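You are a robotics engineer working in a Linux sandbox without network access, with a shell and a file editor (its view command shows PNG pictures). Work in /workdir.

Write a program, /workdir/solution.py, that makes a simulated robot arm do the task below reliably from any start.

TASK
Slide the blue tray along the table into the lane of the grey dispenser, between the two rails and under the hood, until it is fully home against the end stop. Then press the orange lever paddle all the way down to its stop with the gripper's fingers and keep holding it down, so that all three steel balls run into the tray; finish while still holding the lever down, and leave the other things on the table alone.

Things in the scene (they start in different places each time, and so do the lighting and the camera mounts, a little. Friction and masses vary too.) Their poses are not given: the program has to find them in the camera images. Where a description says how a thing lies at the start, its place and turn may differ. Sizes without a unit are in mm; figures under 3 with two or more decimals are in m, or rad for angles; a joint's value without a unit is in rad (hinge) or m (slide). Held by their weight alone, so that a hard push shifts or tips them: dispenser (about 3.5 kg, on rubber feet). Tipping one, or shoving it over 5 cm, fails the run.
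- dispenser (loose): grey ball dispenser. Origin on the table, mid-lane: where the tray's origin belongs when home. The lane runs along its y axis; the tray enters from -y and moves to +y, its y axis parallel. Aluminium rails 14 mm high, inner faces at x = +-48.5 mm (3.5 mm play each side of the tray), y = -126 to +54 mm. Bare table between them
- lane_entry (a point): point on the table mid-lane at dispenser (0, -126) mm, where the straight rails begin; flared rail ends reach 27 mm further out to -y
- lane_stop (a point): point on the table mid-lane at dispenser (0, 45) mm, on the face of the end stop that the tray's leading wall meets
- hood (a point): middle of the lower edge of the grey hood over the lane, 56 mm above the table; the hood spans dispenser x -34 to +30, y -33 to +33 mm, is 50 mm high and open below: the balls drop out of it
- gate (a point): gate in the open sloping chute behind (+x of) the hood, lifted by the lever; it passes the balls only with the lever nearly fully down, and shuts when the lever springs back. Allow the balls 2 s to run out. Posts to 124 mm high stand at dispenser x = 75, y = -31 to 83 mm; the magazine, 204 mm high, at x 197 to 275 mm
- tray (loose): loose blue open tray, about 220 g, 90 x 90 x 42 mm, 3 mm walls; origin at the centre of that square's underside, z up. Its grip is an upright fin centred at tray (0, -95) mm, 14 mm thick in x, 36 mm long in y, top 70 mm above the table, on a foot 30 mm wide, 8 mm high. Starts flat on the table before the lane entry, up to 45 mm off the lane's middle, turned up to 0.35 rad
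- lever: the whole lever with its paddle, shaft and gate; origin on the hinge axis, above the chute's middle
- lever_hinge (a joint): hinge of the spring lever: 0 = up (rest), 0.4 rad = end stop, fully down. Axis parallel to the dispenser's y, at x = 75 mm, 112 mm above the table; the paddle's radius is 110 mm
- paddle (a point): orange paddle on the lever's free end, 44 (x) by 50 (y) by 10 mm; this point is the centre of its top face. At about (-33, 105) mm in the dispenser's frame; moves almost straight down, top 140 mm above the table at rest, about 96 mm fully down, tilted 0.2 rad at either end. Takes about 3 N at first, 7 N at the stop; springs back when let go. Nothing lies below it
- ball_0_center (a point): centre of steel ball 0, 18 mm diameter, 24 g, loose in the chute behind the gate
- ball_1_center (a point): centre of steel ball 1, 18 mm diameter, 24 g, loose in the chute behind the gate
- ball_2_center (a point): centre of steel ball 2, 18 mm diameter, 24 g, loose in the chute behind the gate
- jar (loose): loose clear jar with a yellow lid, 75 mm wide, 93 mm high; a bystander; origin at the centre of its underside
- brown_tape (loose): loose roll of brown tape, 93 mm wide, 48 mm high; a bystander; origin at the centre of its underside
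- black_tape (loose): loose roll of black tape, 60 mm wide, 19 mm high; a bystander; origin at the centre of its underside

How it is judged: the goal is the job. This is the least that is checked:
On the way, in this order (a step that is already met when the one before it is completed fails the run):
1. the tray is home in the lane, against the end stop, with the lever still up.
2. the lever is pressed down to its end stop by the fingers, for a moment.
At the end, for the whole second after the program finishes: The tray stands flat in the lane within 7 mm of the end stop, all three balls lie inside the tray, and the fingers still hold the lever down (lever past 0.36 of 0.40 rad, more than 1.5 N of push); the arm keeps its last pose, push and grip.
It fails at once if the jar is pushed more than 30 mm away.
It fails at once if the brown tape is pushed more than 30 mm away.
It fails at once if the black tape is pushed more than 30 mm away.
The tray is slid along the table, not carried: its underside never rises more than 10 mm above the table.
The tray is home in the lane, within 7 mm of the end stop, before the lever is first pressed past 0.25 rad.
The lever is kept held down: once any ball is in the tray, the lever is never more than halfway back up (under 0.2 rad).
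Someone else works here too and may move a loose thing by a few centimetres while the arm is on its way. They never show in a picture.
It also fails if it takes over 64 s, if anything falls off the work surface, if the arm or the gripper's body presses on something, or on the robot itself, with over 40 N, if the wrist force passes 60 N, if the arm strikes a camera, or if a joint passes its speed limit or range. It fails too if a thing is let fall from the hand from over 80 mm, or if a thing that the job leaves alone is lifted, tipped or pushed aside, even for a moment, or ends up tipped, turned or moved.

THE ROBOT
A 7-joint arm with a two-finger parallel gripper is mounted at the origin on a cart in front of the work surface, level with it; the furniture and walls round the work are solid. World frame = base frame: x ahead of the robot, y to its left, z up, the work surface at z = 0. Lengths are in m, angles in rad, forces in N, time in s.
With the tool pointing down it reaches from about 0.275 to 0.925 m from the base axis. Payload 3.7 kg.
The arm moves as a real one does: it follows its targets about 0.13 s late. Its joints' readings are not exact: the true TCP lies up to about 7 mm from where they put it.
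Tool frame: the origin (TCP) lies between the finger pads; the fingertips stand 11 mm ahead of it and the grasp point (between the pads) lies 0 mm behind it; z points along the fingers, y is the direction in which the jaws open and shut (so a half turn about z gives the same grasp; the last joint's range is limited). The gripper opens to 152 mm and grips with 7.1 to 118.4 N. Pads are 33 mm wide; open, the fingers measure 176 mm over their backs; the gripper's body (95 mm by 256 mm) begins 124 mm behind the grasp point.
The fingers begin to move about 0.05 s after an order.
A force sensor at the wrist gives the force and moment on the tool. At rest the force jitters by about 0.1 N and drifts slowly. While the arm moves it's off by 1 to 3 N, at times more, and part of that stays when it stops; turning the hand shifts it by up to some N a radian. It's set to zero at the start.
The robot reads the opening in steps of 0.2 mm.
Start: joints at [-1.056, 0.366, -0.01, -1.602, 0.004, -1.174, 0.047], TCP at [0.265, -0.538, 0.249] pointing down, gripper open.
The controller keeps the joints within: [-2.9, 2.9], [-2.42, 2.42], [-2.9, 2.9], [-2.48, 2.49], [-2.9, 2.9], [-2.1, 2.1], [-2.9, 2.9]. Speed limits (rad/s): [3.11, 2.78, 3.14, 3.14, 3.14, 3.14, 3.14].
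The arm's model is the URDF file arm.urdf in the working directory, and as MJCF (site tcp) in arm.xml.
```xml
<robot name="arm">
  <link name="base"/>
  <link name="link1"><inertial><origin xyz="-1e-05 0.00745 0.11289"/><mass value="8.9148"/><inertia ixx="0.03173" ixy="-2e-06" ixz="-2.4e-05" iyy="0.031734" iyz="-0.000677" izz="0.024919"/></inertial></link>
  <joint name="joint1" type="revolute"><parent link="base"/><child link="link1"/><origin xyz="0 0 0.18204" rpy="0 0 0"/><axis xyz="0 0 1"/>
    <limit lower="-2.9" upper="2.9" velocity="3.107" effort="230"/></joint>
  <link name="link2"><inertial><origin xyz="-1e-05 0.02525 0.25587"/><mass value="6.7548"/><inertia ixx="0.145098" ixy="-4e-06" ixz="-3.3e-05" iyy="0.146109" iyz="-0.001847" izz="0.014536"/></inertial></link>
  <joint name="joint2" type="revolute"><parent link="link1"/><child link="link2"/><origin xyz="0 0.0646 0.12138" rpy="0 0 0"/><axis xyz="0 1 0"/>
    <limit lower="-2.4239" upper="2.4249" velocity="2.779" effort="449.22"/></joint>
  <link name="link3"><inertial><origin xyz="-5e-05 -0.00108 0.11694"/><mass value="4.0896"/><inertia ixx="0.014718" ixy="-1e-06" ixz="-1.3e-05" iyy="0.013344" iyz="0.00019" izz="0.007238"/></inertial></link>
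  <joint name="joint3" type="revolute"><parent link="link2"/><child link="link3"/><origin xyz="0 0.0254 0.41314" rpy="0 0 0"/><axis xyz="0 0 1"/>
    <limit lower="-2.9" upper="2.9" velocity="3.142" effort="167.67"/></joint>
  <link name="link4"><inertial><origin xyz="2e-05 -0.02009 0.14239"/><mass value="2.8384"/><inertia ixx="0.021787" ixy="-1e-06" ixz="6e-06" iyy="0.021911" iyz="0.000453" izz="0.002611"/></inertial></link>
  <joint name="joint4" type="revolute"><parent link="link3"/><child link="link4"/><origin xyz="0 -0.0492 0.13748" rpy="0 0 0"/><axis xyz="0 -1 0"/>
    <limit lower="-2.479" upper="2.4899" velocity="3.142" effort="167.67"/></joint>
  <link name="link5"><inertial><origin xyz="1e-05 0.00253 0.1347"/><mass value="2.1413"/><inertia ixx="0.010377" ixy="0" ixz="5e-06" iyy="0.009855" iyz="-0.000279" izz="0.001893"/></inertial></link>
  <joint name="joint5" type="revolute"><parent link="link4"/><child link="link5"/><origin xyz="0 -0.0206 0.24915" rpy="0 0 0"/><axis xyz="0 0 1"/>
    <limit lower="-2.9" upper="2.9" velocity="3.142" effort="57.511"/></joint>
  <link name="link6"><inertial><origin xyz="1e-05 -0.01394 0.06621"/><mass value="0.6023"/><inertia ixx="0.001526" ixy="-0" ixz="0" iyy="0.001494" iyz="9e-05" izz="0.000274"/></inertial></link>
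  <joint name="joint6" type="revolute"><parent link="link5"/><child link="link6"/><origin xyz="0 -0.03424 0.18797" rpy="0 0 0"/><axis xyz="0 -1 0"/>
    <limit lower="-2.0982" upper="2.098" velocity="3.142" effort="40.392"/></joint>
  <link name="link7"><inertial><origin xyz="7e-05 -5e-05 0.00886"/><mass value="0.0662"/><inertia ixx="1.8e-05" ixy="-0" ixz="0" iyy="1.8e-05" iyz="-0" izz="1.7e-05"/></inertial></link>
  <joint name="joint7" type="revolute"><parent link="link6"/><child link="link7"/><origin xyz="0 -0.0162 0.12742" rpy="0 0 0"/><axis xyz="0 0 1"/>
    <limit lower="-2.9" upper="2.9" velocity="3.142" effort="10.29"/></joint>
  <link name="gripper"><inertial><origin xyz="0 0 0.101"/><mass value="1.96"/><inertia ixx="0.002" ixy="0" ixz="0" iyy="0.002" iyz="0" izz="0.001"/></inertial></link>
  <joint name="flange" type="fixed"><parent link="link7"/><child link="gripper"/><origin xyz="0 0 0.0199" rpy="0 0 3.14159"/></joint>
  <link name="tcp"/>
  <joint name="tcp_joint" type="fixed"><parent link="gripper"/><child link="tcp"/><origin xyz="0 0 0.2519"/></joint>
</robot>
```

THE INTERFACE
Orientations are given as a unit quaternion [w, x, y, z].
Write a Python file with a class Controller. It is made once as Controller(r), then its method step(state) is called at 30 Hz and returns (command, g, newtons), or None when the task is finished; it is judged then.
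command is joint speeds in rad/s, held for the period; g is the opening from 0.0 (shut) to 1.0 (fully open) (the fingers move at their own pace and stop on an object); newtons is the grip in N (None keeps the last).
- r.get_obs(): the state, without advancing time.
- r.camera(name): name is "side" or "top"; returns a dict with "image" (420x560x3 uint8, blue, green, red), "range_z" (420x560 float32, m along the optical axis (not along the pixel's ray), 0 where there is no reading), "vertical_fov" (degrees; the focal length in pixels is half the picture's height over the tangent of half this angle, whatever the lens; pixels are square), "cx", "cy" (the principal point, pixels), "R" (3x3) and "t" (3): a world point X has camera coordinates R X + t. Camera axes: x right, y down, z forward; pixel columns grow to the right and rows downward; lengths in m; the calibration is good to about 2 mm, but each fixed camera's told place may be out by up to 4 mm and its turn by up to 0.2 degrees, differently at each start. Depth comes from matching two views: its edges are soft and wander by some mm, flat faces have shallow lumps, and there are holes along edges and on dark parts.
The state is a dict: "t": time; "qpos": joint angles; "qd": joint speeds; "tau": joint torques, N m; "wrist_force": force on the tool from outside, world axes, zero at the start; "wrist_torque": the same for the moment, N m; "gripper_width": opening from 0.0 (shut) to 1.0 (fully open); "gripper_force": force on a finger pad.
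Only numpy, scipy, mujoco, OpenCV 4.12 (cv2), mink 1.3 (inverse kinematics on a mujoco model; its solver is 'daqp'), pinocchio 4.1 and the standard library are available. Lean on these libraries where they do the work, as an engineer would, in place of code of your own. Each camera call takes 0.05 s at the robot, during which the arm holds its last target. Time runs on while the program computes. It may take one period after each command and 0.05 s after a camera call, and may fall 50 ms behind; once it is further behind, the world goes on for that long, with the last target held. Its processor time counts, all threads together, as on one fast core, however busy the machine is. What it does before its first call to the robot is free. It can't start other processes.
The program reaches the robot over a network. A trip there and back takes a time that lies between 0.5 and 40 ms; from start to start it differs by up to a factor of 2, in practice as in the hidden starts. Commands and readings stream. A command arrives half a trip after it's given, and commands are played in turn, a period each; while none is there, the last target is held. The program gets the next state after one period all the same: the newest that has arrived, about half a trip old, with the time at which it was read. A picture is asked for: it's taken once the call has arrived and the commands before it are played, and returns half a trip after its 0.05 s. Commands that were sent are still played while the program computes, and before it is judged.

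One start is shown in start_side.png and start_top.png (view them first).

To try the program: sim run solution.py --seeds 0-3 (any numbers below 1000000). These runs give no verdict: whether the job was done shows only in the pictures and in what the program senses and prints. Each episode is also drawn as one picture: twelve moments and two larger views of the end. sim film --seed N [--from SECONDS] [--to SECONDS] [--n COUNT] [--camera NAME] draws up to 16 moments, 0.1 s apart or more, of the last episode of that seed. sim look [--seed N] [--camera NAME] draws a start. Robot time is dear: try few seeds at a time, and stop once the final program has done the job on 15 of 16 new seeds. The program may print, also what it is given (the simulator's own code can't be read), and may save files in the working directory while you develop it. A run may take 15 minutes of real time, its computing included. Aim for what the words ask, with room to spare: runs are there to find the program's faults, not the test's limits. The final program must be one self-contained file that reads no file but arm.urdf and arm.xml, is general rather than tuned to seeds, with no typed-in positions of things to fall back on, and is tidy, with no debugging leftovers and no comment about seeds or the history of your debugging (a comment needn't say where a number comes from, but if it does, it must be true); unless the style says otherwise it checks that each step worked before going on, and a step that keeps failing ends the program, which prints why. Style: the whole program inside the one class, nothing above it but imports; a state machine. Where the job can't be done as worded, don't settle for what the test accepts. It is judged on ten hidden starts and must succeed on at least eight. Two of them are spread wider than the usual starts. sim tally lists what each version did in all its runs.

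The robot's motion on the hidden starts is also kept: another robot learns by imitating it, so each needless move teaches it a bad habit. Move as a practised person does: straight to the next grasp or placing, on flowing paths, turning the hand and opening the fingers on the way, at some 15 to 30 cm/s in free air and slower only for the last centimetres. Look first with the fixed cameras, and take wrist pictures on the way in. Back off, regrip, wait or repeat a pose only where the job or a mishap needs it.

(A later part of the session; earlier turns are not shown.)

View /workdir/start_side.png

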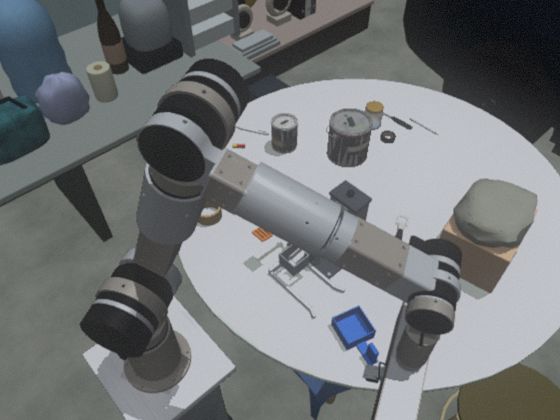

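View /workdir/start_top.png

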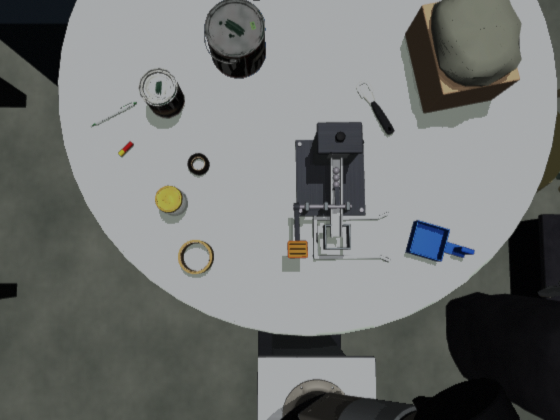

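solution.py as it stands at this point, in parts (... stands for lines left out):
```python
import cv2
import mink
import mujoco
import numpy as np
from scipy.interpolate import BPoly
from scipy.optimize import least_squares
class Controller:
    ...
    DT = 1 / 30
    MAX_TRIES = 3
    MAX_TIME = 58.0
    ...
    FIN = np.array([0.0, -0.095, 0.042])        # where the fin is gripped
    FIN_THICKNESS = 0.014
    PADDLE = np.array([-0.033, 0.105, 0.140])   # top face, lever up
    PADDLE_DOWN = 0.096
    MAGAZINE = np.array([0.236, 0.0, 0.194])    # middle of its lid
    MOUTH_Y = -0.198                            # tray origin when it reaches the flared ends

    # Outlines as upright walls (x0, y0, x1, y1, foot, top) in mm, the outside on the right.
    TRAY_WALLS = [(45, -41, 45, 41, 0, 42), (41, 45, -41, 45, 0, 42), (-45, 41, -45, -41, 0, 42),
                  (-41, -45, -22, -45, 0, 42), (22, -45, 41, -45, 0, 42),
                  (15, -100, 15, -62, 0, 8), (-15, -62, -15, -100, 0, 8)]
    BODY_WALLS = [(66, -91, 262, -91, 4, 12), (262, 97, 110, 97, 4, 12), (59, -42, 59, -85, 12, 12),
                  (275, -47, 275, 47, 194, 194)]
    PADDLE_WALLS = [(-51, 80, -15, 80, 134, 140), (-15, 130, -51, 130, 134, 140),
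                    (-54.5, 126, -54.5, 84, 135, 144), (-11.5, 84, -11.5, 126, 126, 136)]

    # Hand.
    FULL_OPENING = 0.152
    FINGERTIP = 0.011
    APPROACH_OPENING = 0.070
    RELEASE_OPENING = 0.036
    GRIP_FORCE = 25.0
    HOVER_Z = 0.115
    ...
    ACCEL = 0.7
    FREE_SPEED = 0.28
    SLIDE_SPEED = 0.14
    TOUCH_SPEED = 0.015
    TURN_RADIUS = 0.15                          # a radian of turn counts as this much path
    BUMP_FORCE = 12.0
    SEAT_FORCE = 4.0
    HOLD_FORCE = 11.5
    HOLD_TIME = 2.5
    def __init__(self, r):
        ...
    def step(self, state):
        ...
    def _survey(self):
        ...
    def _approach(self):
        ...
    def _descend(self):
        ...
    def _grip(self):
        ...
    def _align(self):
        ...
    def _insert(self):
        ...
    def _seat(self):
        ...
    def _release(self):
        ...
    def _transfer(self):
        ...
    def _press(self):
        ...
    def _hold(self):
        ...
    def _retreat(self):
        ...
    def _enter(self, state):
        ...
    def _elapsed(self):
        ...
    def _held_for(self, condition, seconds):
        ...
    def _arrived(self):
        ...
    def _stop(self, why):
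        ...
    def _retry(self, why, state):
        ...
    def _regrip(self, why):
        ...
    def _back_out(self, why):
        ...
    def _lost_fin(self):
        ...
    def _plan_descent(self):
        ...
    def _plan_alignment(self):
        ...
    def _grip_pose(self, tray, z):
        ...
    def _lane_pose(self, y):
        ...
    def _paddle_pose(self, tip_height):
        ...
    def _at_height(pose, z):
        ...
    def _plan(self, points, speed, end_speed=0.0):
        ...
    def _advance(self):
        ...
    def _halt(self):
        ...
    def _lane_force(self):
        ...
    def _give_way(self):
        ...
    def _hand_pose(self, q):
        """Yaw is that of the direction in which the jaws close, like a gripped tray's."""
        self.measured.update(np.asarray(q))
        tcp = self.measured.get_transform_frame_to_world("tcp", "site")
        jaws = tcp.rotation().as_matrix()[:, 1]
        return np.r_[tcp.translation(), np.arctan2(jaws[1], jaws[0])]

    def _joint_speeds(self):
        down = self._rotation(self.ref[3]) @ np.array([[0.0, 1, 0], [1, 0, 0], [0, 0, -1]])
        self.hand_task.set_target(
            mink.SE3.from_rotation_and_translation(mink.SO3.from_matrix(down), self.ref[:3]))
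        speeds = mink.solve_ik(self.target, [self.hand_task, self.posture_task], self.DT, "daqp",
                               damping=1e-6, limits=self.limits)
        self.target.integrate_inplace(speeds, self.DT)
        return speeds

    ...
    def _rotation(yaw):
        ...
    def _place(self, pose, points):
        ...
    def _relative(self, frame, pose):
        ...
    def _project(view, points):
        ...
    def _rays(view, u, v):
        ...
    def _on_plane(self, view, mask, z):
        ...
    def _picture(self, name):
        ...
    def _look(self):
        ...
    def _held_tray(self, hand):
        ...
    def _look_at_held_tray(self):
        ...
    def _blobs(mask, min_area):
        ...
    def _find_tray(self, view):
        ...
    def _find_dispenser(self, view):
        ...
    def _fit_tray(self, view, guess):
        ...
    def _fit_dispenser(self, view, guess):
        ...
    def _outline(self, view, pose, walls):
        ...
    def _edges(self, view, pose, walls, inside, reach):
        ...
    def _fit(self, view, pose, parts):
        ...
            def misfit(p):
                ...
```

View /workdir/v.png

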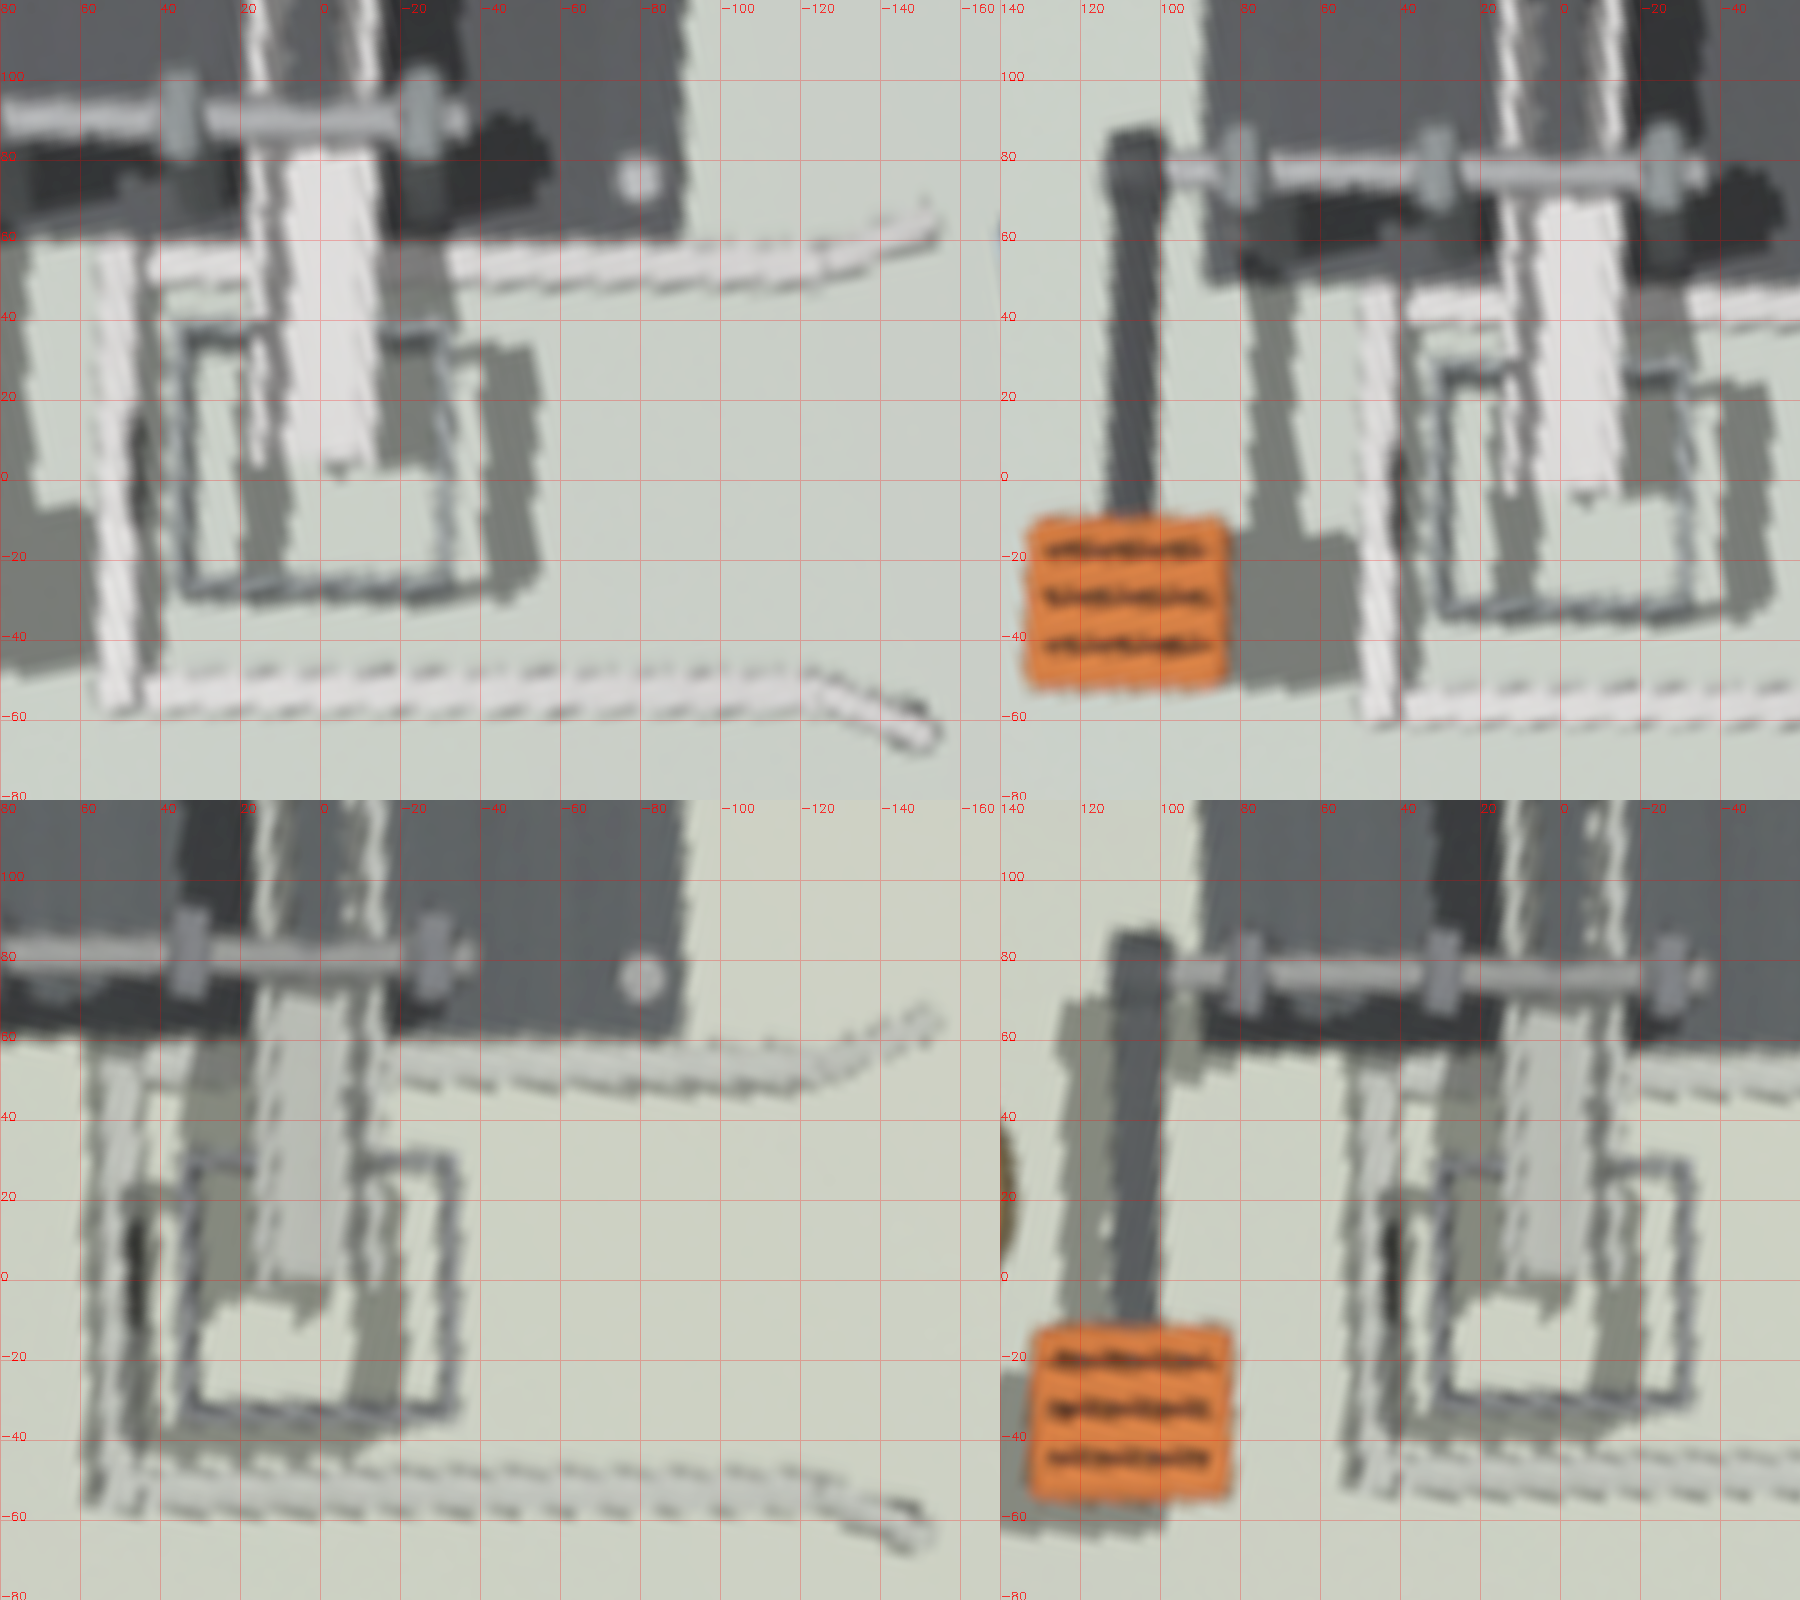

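```bash
cd /workdir; python3 - <<'E'
s=open('solution.py').read()
s=s.replace("(59, -42, 59, -85, 12, 12)","(60, -42, 60, -85, 12, 12)").replace("(275, -47, 275, 47, 194, 194)","(273, -47, 273, 47, 194, 194)")
s=s.replace("jaws = tcp.rotation()","jaws = -tcp.rotation()").replace("[[0.0, 1, 0], [1, 0, 0], [0, 0, -1]]","[[0.0, -1, 0], [-1, 0, 0], [0, 0, -1]]")
open('solution.py','w').write(s)
E
cat > dev/tail.py <<'E'

_Base = Controller
class Controller(_Base):
    def __init__(s, r):
        s.L=[];s.P=[];s.prev=None
        np.set_printoptions(precision=4,suppress=True,linewidth=200)
        super().__init__(r)
    def _picture(s,n):
        v=super()._picture(n)
        s.P.append(dict(name=n,now=s.now,state=s.state.__name__,hand=s.hand,**{k:v[k] for k in('image','range_z','R','t','cx','cy','vertical_fov')}))
        return v
    def step(s,st):
        out=super().step(st)
        n=s.state.__name__ if s.state else 'end'
        s.L.append((st['t'],n,s.ref.copy(),s.hand.copy(),np.array(st['wrist_force']),s.width,np.array(st['qpos']),np.array(st['wrist_torque'])))
        if n!=s.prev:
            print('%.2f'%st['t'],n,'hand',s.hand,'F',s.force.round(1),'w %.4f'%s.width,'rel',None if s.tray is None or s.dispenser is None else s._relative(s.dispenser,s.tray),'D',s.dispenser,'off',s.offset)
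        s.prev=n
        if out is None:
            import pickle,time
            pickle.dump(dict(L=s.L,P=s.P,D=s.dispenser,T=s.tray,off=s.offset),open('/workdir/data/r_%d.pkl'%time.time_ns(),'wb'))
        return out
E
cat > dev/go.sh <<'E'
cd /workdir; cat solution.py dev/tail.py > dev/logged.py; sim run dev/logged.py --seeds $1
E
bash dev/go.sh 0
```

```text
seed 0: ran (59.33 s)
  peaks (forces smoothed over 0.04 s; joint_speed as a share of its limit): {'wrist_N': 45.24, 'joint_speed': 0.26}
  printed:
    0.00 _approach hand [ 0.2645 -0.538   0.2488  0.4569] F [0. 0. 0.] w 0.1520 rel [ 0.0287 -0.2232  0.1589] D [ 0.5435  0.1436 -0.1942] off [0. 0.]
    2.12 _descend hand [ 0.5259 -0.1831  0.1381 -0.0259] F [ 3.4 -0.1  0.6] w 0.0700 rel [ 0.0287 -0.2232  0.1604] D [ 0.5435  0.1436 -0.1942] off [0. 0.]
    2.88 _grip hand [ 0.5257 -0.1756  0.0486 -0.035 ] F [ 2.9 -1.5 -1.3] w 0.0700 rel [ 0.0287 -0.2232  0.1604] D [ 0.5435  0.1436 -0.1942] off [0. 0.]
    3.27 _align hand [ 0.5266 -0.1756  0.0424 -0.0327] F [1.8 0.3 1.7] w 0.0139 rel [ 0.0339 -0.2223  0.1742] D [ 0.5435  0.1436 -0.1942] off [-0.0054  0.0001]
    Trying again: the tray is blocked on its way to the lane.
    3.59 _retreat hand [ 0.5251 -0.1758  0.0418 -0.0553] F [12.4 -8.9 44.6] w 0.0139 rel [ 0.0339 -0.2223  0.1742] D [ 0.5435  0.1436 -0.1942] off [-0.0054  0.0001]
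    Giving up: out of time.
    58.02 end hand [ 0.5221 -0.1848  0.0419 -0.0906] F [ 3.8  4.3 16.9] w 0.0139 rel [ 0.0339 -0.2223  0.1742] D [ 0.5435  0.1436 -0.1942] off [-0.0054  0.0001]
seed 0 drawn, picture: /workdir/pics/film_3_0.png
1 run
```

```bash
cd /workdir; cat > dev/tr.py <<'E'
import pickle,glob,sys,numpy as np
np.set_printoptions(precision=1,suppress=True,linewidth=200,floatmode='fixed')
d=pickle.load(open(sorted(glob.glob('data/r_*'))[int(sys.argv[1])],'rb'))
a,b=float(sys.argv[2]),float(sys.argv[3]);k=int(sys.argv[4]) if len(sys.argv)>4 else 1
for t,n,ref,h,F,w,q,T in d['L'][::k]:
    if a<=t<=b: print('%.2f %-9s'%(t,n),ref*1e3,(h-ref)*1e3,F,'%.1f'%(w*1e3),T*10)
E
python3 dev/tr.py -1 1.6 5; python3 dev/tr.py -1 5 58 200
```

View /workdir/pics/film_3_0.png

```text
1.62 _approach [ 483.5 -234.0  177.3   43.7] [-22.0 -37.7  21.5  42.8] [ 1.8 -0.3  0.8] 70.0 [-0.2 -0.5 -0.0]
1.65 _approach [ 488.5 -227.0  173.8   34.2] [-21.7 -37.5  22.3  42.6] [ 2.3 -0.1  1.1] 70.0 [-0.1 -0.5 -0.0]
1.68 _approach [ 493.4 -220.2  170.0   24.9] [-21.5 -37.2  23.1  42.3] [ 1.9 -0.8 -0.0] 70.0 [-0.2 -0.5 -0.1]
1.72 _approach [ 498.2 -213.4  166.0   15.8] [-21.1 -36.8  24.2  42.0] [2.8 0.3 0.2] 70.0 [-0.1 -0.6 -0.1]
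1.75 _approach [ 503.0 -206.8  161.6    6.8] [-20.8 -36.4  25.4  41.5] [ 2.5 -0.2 -0.0] 70.0 [-0.1 -0.6  0.0]
1.78 _approach [ 507.6 -200.4  156.8   -1.9] [-20.2 -35.8  26.8  40.9] [ 0.9 -0.4 -0.1] 70.0 [-0.1 -0.6 -0.1]
1.82 _approach [ 511.8 -194.6  151.8   -9.8] [-19.3 -34.8  28.2  39.7] [ 2.3 -0.7 -0.2] 70.0 [-0.1 -0.7 -0.1]
1.85 _approach [ 515.4 -189.6  146.8  -16.6] [-17.9 -33.0  29.5  37.5] [ 3.2 -0.8  0.1] 70.0 [-0.1 -0.7 -0.1]
1.88 _approach [ 518.4 -185.4  141.6  -22.3] [-16.0 -30.5  30.5  34.6] [ 3.3 -0.9  0.3] 70.0 [ 0.2 -0.9 -0.1]
1.92 _approach [ 520.9 -182.0  136.6  -26.9] [-13.7 -27.5  31.1  31.2] [ 3.8 -0.6  1.0] 70.0 [ 0.5 -1.1 -0.1]
1.95 _approach [ 522.7 -179.5  131.7  -30.3] [-11.2 -24.0  31.3  27.4] [ 4.4 -0.2  0.2] 70.0 [ 0.9 -1.3 -0.0]
1.98 _approach [ 524.0 -177.7  127.0  -32.7] [ -8.5 -20.3  31.1  23.5] [ 3.5 -0.5  0.3] 70.0 [ 1.0 -1.5 -0.1]
2.02 _approach [ 524.7 -176.7  122.8  -34.2] [ -5.8 -16.6  30.2  19.5] [ 3.7 -0.0  0.3] 70.0 [ 1.2 -1.7 -0.0]
2.05 _approach [ 525.1 -176.1  119.2  -35.0] [ -3.3 -13.0  28.8  15.7] [ 4.5  0.1 -0.1] 70.0 [ 1.1 -1.7 -0.1]
2.08 _approach [ 525.3 -175.9  116.2  -35.3] [-1.1 -9.8 26.8 12.3] [ 3.5 -0.1 -0.1] 70.0 [ 1.2 -1.8 -0.1]
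2.12 _descend  [ 525.3 -175.9  115.0  -35.3] [ 0.6 -7.2 23.1  9.4] [ 3.4 -0.1  0.6] 70.0 [ 1.0 -1.8 -0.0]
2.21 _descend  [ 525.3 -175.9  111.6  -34.9] [ 1.9 -3.0 14.5  4.0] [ 2.2 -0.5 -1.5] 70.0 [ 0.5 -1.2 -0.0]
2.24 _descend  [ 525.4 -175.9  107.3  -34.6] [ 1.5 -2.3 15.6  2.5] [ 2.8 -1.0 -1.0] 70.0 [ 0.2 -0.7 -0.0]
2.27 _descend  [ 525.4 -175.9  103.0  -34.3] [ 1.3 -1.9 17.5  1.3] [ 2.7 -0.4 -0.1] 70.0 [ 0.1 -0.4 -0.1]
2.31 _descend  [ 525.4 -175.9   98.7  -34.1] [ 1.4 -1.8 19.5  0.6] [ 2.6 -0.6  0.9] 70.0 [-0.2 -0.6 -0.0]
2.34 _descend  [ 525.4 -175.9   94.3  -34.0] [ 1.7 -1.8 21.2  0.2] [ 3.1 -0.8  0.9] 70.0 [-0.3 -0.8 -0.0]
2.38 _descend  [ 525.4 -175.9   90.0  -33.9] [ 2.0 -1.9 22.4  0.1] [ 2.5 -1.5  1.1] 70.0 [-0.4 -1.0 -0.0]
2.41 _descend  [ 525.4 -175.9   85.7  -33.9] [ 2.0 -1.9 23.1  0.1] [ 3.3 -1.3  0.6] 70.0 [-0.4 -1.0  0.0]
2.44 _descend  [ 525.4 -175.9   81.3  -33.8] [ 1.9 -1.8 23.2  0.1] [ 2.8 -0.7  0.2] 70.0 [-0.5 -0.9 -0.1]
2.48 _descend  [ 525.4 -175.9   77.0  -33.8] [ 1.7 -1.8 23.1  0.2] [ 2.5 -1.1  0.1] 70.0 [-0.4 -0.8 -0.1]
2.51 _descend  [ 525.4 -175.9   72.7  -33.8] [ 1.4 -1.7 22.8  0.2] [ 2.1 -1.6 -0.3] 70.0 [-0.4 -0.9 -0.1]
2.54 _descend  [ 525.4 -175.9   68.3  -33.8] [ 1.2 -1.5 22.4  0.4] [ 1.8 -1.4  0.0] 70.0 [-0.4 -0.8 -0.1]
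2.58 _descend  [ 525.4 -175.9   64.0  -33.8] [ 1.0 -1.4 22.0  0.5] [ 2.5 -1.4  0.2] 70.0 [-0.4 -0.8 -0.1]
2.61 _descend  [ 525.4 -175.9   59.7  -33.8] [ 0.9 -1.2 21.7  0.2] [ 2.7 -1.7 -0.3] 70.0 [-0.7 -0.9 -0.0]
2.64 _descend  [ 525.4 -175.9   55.3  -33.8] [ 0.8 -0.8 21.3 -0.4] [ 2.8 -0.9 -0.4] 70.0 [-0.1 -1.0 -0.0]
2.67 _descend  [ 525.4 -175.9   51.5  -33.8] [ 0.7 -0.6 20.7 -0.6] [ 2.9 -1.0 -0.3] 70.0 [-0.4 -0.8 -0.0]
2.71 _descend  [ 525.4 -175.9   48.3  -33.8] [ 0.7 -0.4 19.3 -0.8] [ 2.6 -0.8 -0.5] 70.0 [-0.4 -1.0 -0.0]
2.74 _descend  [ 525.4 -175.9   45.9  -33.8] [ 0.7 -0.3 17.4 -0.8] [ 3.0 -0.7 -1.0] 70.0 [-0.4 -0.9  0.0]
2.77 _descend  [ 525.4 -175.9   44.1  -33.8] [ 0.7 -0.1 15.0 -0.9] [ 3.3 -1.1 -1.3] 70.0 [-0.4 -1.0 -0.1]
2.81 _descend  [ 525.4 -175.9   42.9  -33.8] [ 0.6  0.0 12.2 -1.1] [ 3.0 -1.2 -0.9] 70.0 [-0.4 -1.0  0.0]
2.84 _descend  [ 525.4 -175.9   42.3  -33.8] [ 0.5  0.2  9.3 -1.2] [ 2.9 -1.3 -0.9] 70.0 [-0.5 -1.0 -0.1]
2.88 _grip     [ 525.4 -175.9   42.0  -33.8] [ 0.3  0.3  6.6 -1.2] [ 2.9 -1.5 -1.3] 70.0 [-0.5 -0.9 -0.3]
2.91 _grip     [ 525.4 -175.9   42.0  -33.8] [ 0.2  0.4  4.2 -0.5] [ 2.9 -1.6 -1.2] 70.0 [-0.4 -1.0 -0.1]
2.94 _grip     [ 525.4 -175.9   42.0  -33.8] [ 0.1  0.5  2.4 -0.2] [ 3.2 -0.9 -1.2] 69.1 [-0.4 -0.9 -0.0]
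2.98 _grip     [ 525.4 -175.9   42.0  -33.8] [ 0.2  0.5  1.3 -0.0] [ 2.6 -1.4 -1.1] 65.1 [-0.5 -0.8 -0.1]
3.01 _grip     [ 525.4 -175.9   42.0  -33.8] [0.3 0.5 0.7 0.1] [ 2.5 -1.4 -0.7] 59.3 [-0.4 -0.7 -0.0]
3.04 _grip     [ 525.4 -175.9   42.0  -33.8] [0.5 0.5 0.4 0.3] [ 2.6 -1.2 -0.5] 52.7 [-0.4 -0.8 -0.0]
3.08 _grip     [ 525.4 -175.9   42.0  -33.8] [0.7 0.4 0.4 0.5] [ 2.9 -1.2  0.1] 45.6 [-0.5 -1.0 -0.1]
3.11 _grip     [ 525.4 -175.9   42.0  -33.8] [0.9 0.4 0.4 0.6] [ 3.1 -0.8 -0.2] 38.3 [-0.5 -0.9 -0.1]
3.14 _grip     [ 525.4 -175.9   42.0  -33.8] [1.0 0.4 0.4 0.7] [ 3.1 -1.3 -0.2] 30.8 [-0.5 -1.1 -0.1]
3.17 _grip     [ 525.4 -175.9   42.0  -33.8] [1.0 0.4 0.4 0.7] [ 1.6 -1.1 -0.5] 23.4 [-0.2  1.0 -0.2]
3.21 _grip     [ 525.4 -175.9   42.0  -33.8] [1.1 0.4 0.4 0.8] [ 2.8 -1.6 -0.5] 15.9 [-0.8 -0.6 -0.0]
3.24 _grip     [ 525.4 -175.9   42.0  -33.8] [1.1 0.4 0.4 1.2] [ 5.3 -0.1 -0.5] 13.9 [ 3.9 -7.9 -2.9]
3.27 _align    [ 525.4 -175.9   42.0  -33.8] [1.1 0.3 0.4 1.1] [1.8 0.3 1.7] 13.9 [ 4.9 -0.3 -0.8]
3.36 _align    [ 524.5 -175.5   42.0  -37.0] [ 2.0 -0.5  0.5  3.8] [ 2.7 -0.7 -0.3] 13.9 [ 2.8 -0.4 -0.4]
3.39 _align    [ 523.0 -174.8   42.0  -42.4] [ 3.5 -1.3  0.5  9.1] [ 2.9 -0.7 -0.2] 13.9 [ 2.7 -0.5 -0.4]
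3.42 _align    [ 520.8 -173.8   42.0  -50.0] [ 5.6 -2.3  0.5 16.7] [ 3.8 -1.0  0.2] 13.9 [ 2.6 -1.5 -0.4]
3.46 _align    [ 517.9 -172.5   42.0  -59.9] [ 8.3 -3.6  0.4 26.4] [ 4.6  0.4 13.0] 13.9 [ 5.2 -3.5 -1.1]
3.49 _align    [ 514.5 -170.9   42.0  -71.9] [11.7 -5.3  0.3 36.5] [ 4.6  1.6 42.6] 13.9 [ 9.1 -4.2  1.7]
3.52 _align    [ 510.7 -169.0   42.0  -85.2] [15.4 -7.1  0.0 45.9] [ 5.8 -2.9 46.9] 13.9 [-4.7 -5.0  3.4]
3.56 _align    [ 506.9 -167.1   42.0  -98.5] [18.8 -8.9 -0.2 52.2] [ 9.5 -6.2 46.5] 13.9 [-12.0 -16.1   3.3]
3.59 _retreat  [ 525.1 -175.8   41.8  -98.5] [ 0.0  0.0  0.0 43.2] [12.4 -8.9 44.6] 13.9 [-20.1 -23.7   2.6]
3.62 _retreat  [ 524.9 -176.6   41.8  -98.5] [-1.3  1.3  0.0 32.2] [ 13.8 -10.6  36.6] 13.9 [-21.6 -26.6  -0.3]
3.66 _retreat  [ 524.6 -178.1   41.8  -98.5] [-3.1  3.7  0.1 23.0] [ 0.9 -0.7 24.5] 13.9 [-1.8 -5.8 -1.0]
3.69 _retreat  [ 524.2 -180.4   41.8  -98.5] [-2.8  6.0  0.1 18.1] [ 8.0 -2.6 19.5] 13.9 [-1.3 -7.2  2.1]
3.73 _retreat  [ 523.6 -183.5   41.8  -98.5] [-2.5  9.1  0.1 14.4] [ 4.3 -2.8 15.2] 13.9 [-2.7 -3.5  1.5]
3.76 _retreat  [ 523.1 -186.1   41.8  -98.5] [-2.0 11.8  0.1 13.2] [ 0.9 -1.5 18.3] 13.9 [-0.1  5.7  1.5]
3.79 _retreat  [ 522.7 -188.1   41.8  -98.5] [-1.5 13.6  0.1 12.8] [ 0.4  5.0 24.1] 13.9 [14.1  6.1  1.4]
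3.83 _retreat  [ 522.4 -189.4   41.8  -98.5] [-0.9 14.2  0.1 10.6] [ 1.1  7.0 25.2] 13.9 [20.5  4.0  0.7]
3.86 _retreat  [ 522.3 -190.2   41.8  -98.5] [-0.4 13.7  0.1  8.8] [ 2.4  7.2 22.5] 13.9 [20.6  1.3 -0.0]
3.89 _retreat  [ 522.2 -190.5   41.8  -98.5] [ 0.0 12.3  0.1  8.6] [ 3.1  5.5 19.7] 13.9 [17.2 -0.3  0.0]
3.92 _retreat  [ 522.2 -190.6   41.8  -98.5] [ 0.2 10.5  0.1  8.4] [ 3.0  5.4 19.8] 13.9 [17.1 -1.0  0.1]
3.96 _retreat  [ 522.2 -190.6   41.8  -98.5] [0.2 9.0 0.1 8.0] [ 3.4  4.7 19.4] 13.9 [16.1 -1.6 -0.0]
3.99 _retreat  [ 522.2 -190.6   41.8  -98.5] [0.2 7.8 0.1 7.7] [ 3.5  5.0 19.2] 13.9 [15.8 -1.9 -0.0]
4.03 _retreat  [ 522.2 -190.6   41.8  -98.5] [0.1 6.9 0.1 7.4] [ 3.5  4.6 18.5] 13.9 [15.5 -2.2 -0.0]
4.06 _retreat  [ 522.2 -190.6   41.8  -98.5] [0.1 6.4 0.1 7.3] [ 3.7  4.5 18.3] 13.9 [15.3 -2.4 -0.0]
4.09 _retreat  [ 522.2 -190.6   41.8  -98.5] [0.0 6.1 0.1 7.3] [ 3.7  4.6 17.6] 13.9 [15.1 -2.6 -0.1]
4.12 _retreat  [ 522.2 -190.6   41.8  -98.5] [-0.0  5.9  0.1  7.4] [ 3.8  4.4 17.3] 13.9 [15.0 -2.8 -0.2]
4.16 _retreat  [ 522.2 -190.6   41.8  -98.5] [-0.0  5.8  0.1  7.5] [ 3.8  4.1 17.1] 13.9 [15.0 -2.8 -0.1]
4.19 _retreat  [ 522.2 -190.6   41.8  -98.5] [-0.0  5.8  0.1  7.6] [ 3.7  4.4 16.8] 13.9 [14.8 -2.8 -0.1]
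4.22 _retreat  [ 522.2 -190.6   41.8  -98.5] [-0.0  5.8  0.1  7.7] [ 3.9  4.3 16.7] 13.9 [14.6 -2.8 -0.3]
4.26 _retreat  [ 522.2 -190.6   41.8  -98.5] [-0.0  5.8  0.1  7.7] [ 4.1  4.4 16.5] 13.9 [14.6 -2.8 -0.3]
4.29 _retreat  [ 522.2 -190.6   41.8  -98.5] [-0.0  5.8  0.1  7.8] [ 3.7  4.6 16.5] 13.9 [14.6 -2.7 -0.3]
4.33 _retreat  [ 522.2 -190.6   41.8  -98.5] [-0.0  5.8  0.1  7.8] [ 3.8  4.4 16.4] 13.9 [14.6 -2.8 -0.4]
4.36 _retreat  [ 522.2 -190.6   41.8  -98.5] [-0.0  5.8  0.1  7.8] [ 4.0  4.6 16.6] 13.9 [14.6 -2.9 -0.4]
4.39 _retreat  [ 522.2 -190.6   41.8  -98.5] [-0.0  5.8  0.1  7.8] [ 4.0  4.3 16.6] 13.9 [14.6 -2.8 -0.4]
4.42 _retreat  [ 522.2 -190.6   41.8  -98.5] [-0.0  5.8  0.1  7.8] [ 3.9  4.5 16.7] 13.9 [14.6 -2.8 -0.4]
4.46 _retreat  [ 522.2 -190.6   41.8  -98.5] [-0.0  5.8  0.1  7.8] [ 3.9  4.4 16.7] 13.9 [14.7 -2.8 -0.4]
4.49 _retreat  [ 522.2 -190.6   41.8  -98.5] [-0.0  5.8  0.1  7.8] [ 3.8  4.6 16.3] 13.9 [14.6 -2.9 -0.4]
4.53 _retreat  [ 522.2 -190.6   41.8  -98.5] [-0.0  5.8  0.1  7.8] [ 3.9  4.7 16.7] 13.9 [14.6 -2.8 -0.5]
4.56 _retreat  [ 522.2 -190.6   41.8  -98.5] [-0.0  5.8  0.1  7.8] [ 4.1  4.7 16.6] 13.9 [14.6 -2.8 -0.5]
4.59 _retreat  [ 522.2 -190.6   41.8  -98.5] [-0.0  5.8  0.1  7.8] [ 4.1  4.6 16.5] 13.9 [14.6 -2.8 -0.4]
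4.62 _retreat  [ 522.2 -190.6   41.8  -98.5] [-0.0  5.8  0.1  7.8] [ 3.7  4.4 16.5] 13.9 [14.6 -2.8 -0.4]
4.66 _retreat  [ 522.2 -190.6   41.8  -98.5] [-0.0  5.8  0.1  7.8] [ 3.9  4.5 16.8] 13.9 [14.6 -2.8 -0.4]
4.69 _retreat  [ 522.2 -190.6   41.8  -98.5] [-0.0  5.8  0.1  7.8] [ 3.8  4.5 16.6] 13.9 [14.6 -2.8 -0.4]
4.72 _retreat  [ 522.2 -190.6   41.8  -98.5] [-0.0  5.8  0.1  7.8] [ 4.1  4.5 16.5] 13.9 [14.6 -2.8 -0.4]
4.76 _retreat  [ 522.2 -190.6   41.8  -98.5] [-0.0  5.8  0.1  7.8] [ 3.9  4.5 16.4] 13.9 [14.7 -2.9 -0.3]
4.79 _retreat  [ 522.2 -190.6   41.8  -98.5] [-0.0  5.8  0.1  7.8] [ 3.9  4.4 16.6] 13.9 [14.7 -2.8 -0.5]
4.83 _retreat  [ 522.2 -190.6   41.8  -98.5] [-0.0  5.8  0.1  7.8] [ 3.7  4.5 16.5] 13.9 [14.7 -2.8 -0.5]
4.86 _retreat  [ 522.2 -190.6   41.8  -98.5] [-0.0  5.8  0.1  7.8] [ 3.8  4.5 16.4] 13.9 [14.6 -2.8 -0.4]
4.89 _retreat  [ 522.2 -190.6   41.8  -98.5] [-0.0  5.8  0.1  7.8] [ 4.0  4.5 16.4] 13.9 [14.7 -2.9 -0.4]
4.92 _retreat  [ 522.2 -190.6   41.8  -98.5] [-0.0  5.8  0.1  7.8] [ 3.8  4.3 16.5] 13.9 [14.7 -2.8 -0.4]
4.96 _retreat  [ 522.2 -190.6   41.8  -98.5] [-0.0  5.8  0.1  7.8] [ 3.9  4.6 16.6] 13.9 [14.5 -2.8 -0.4]
4.99 _retreat  [ 522.2 -190.6   41.8  -98.5] [-0.0  5.8  0.1  7.8] [ 4.1  4.2 16.7] 13.9 [14.6 -2.9 -0.4]
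6.83 _retreat  [ 522.2 -190.6   41.8  -98.5] [-0.0  5.8  0.1  7.8] [ 4.1  4.6 16.7] 13.9 [14.6 -2.8 -0.4]
13.49 _retreat  [ 522.2 -190.6   41.8  -98.5] [-0.0  5.8  0.1  7.8] [ 3.8  4.6 16.7] 13.9 [14.6 -2.9 -0.5]
20.16 _retreat  [ 522.2 -190.6   41.8  -98.5] [-0.0  5.8  0.1  7.8] [ 4.1  4.6 16.6] 13.9 [14.6 -2.8 -0.5]
26.82 _retreat  [ 522.2 -190.6   41.8  -98.5] [-0.0  5.8  0.1  7.8] [ 3.9  4.4 16.7] 13.9 [14.6 -2.9 -0.5]
33.49 _retreat  [ 522.2 -190.6   41.8  -98.5] [-0.0  5.8  0.1  7.8] [ 4.0  4.5 16.8] 13.9 [14.6 -2.9 -0.4]
40.16 _retreat  [ 522.2 -190.6   41.8  -98.5] [-0.0  5.8  0.1  7.8] [ 3.9  4.5 16.7] 13.9 [14.6 -2.9 -0.4]
46.83 _retreat  [ 522.2 -190.6   41.8  -98.5] [-0.0  5.8  0.1  7.8] [ 4.1  4.3 16.7] 13.9 [14.6 -2.8 -0.4]
53.49 _retreat  [ 522.2 -190.6   41.8  -98.5] [-0.0  5.8  0.1  7.8] [ 3.9  4.5 16.5] 13.9 [14.6 -2.8 -0.5]
```

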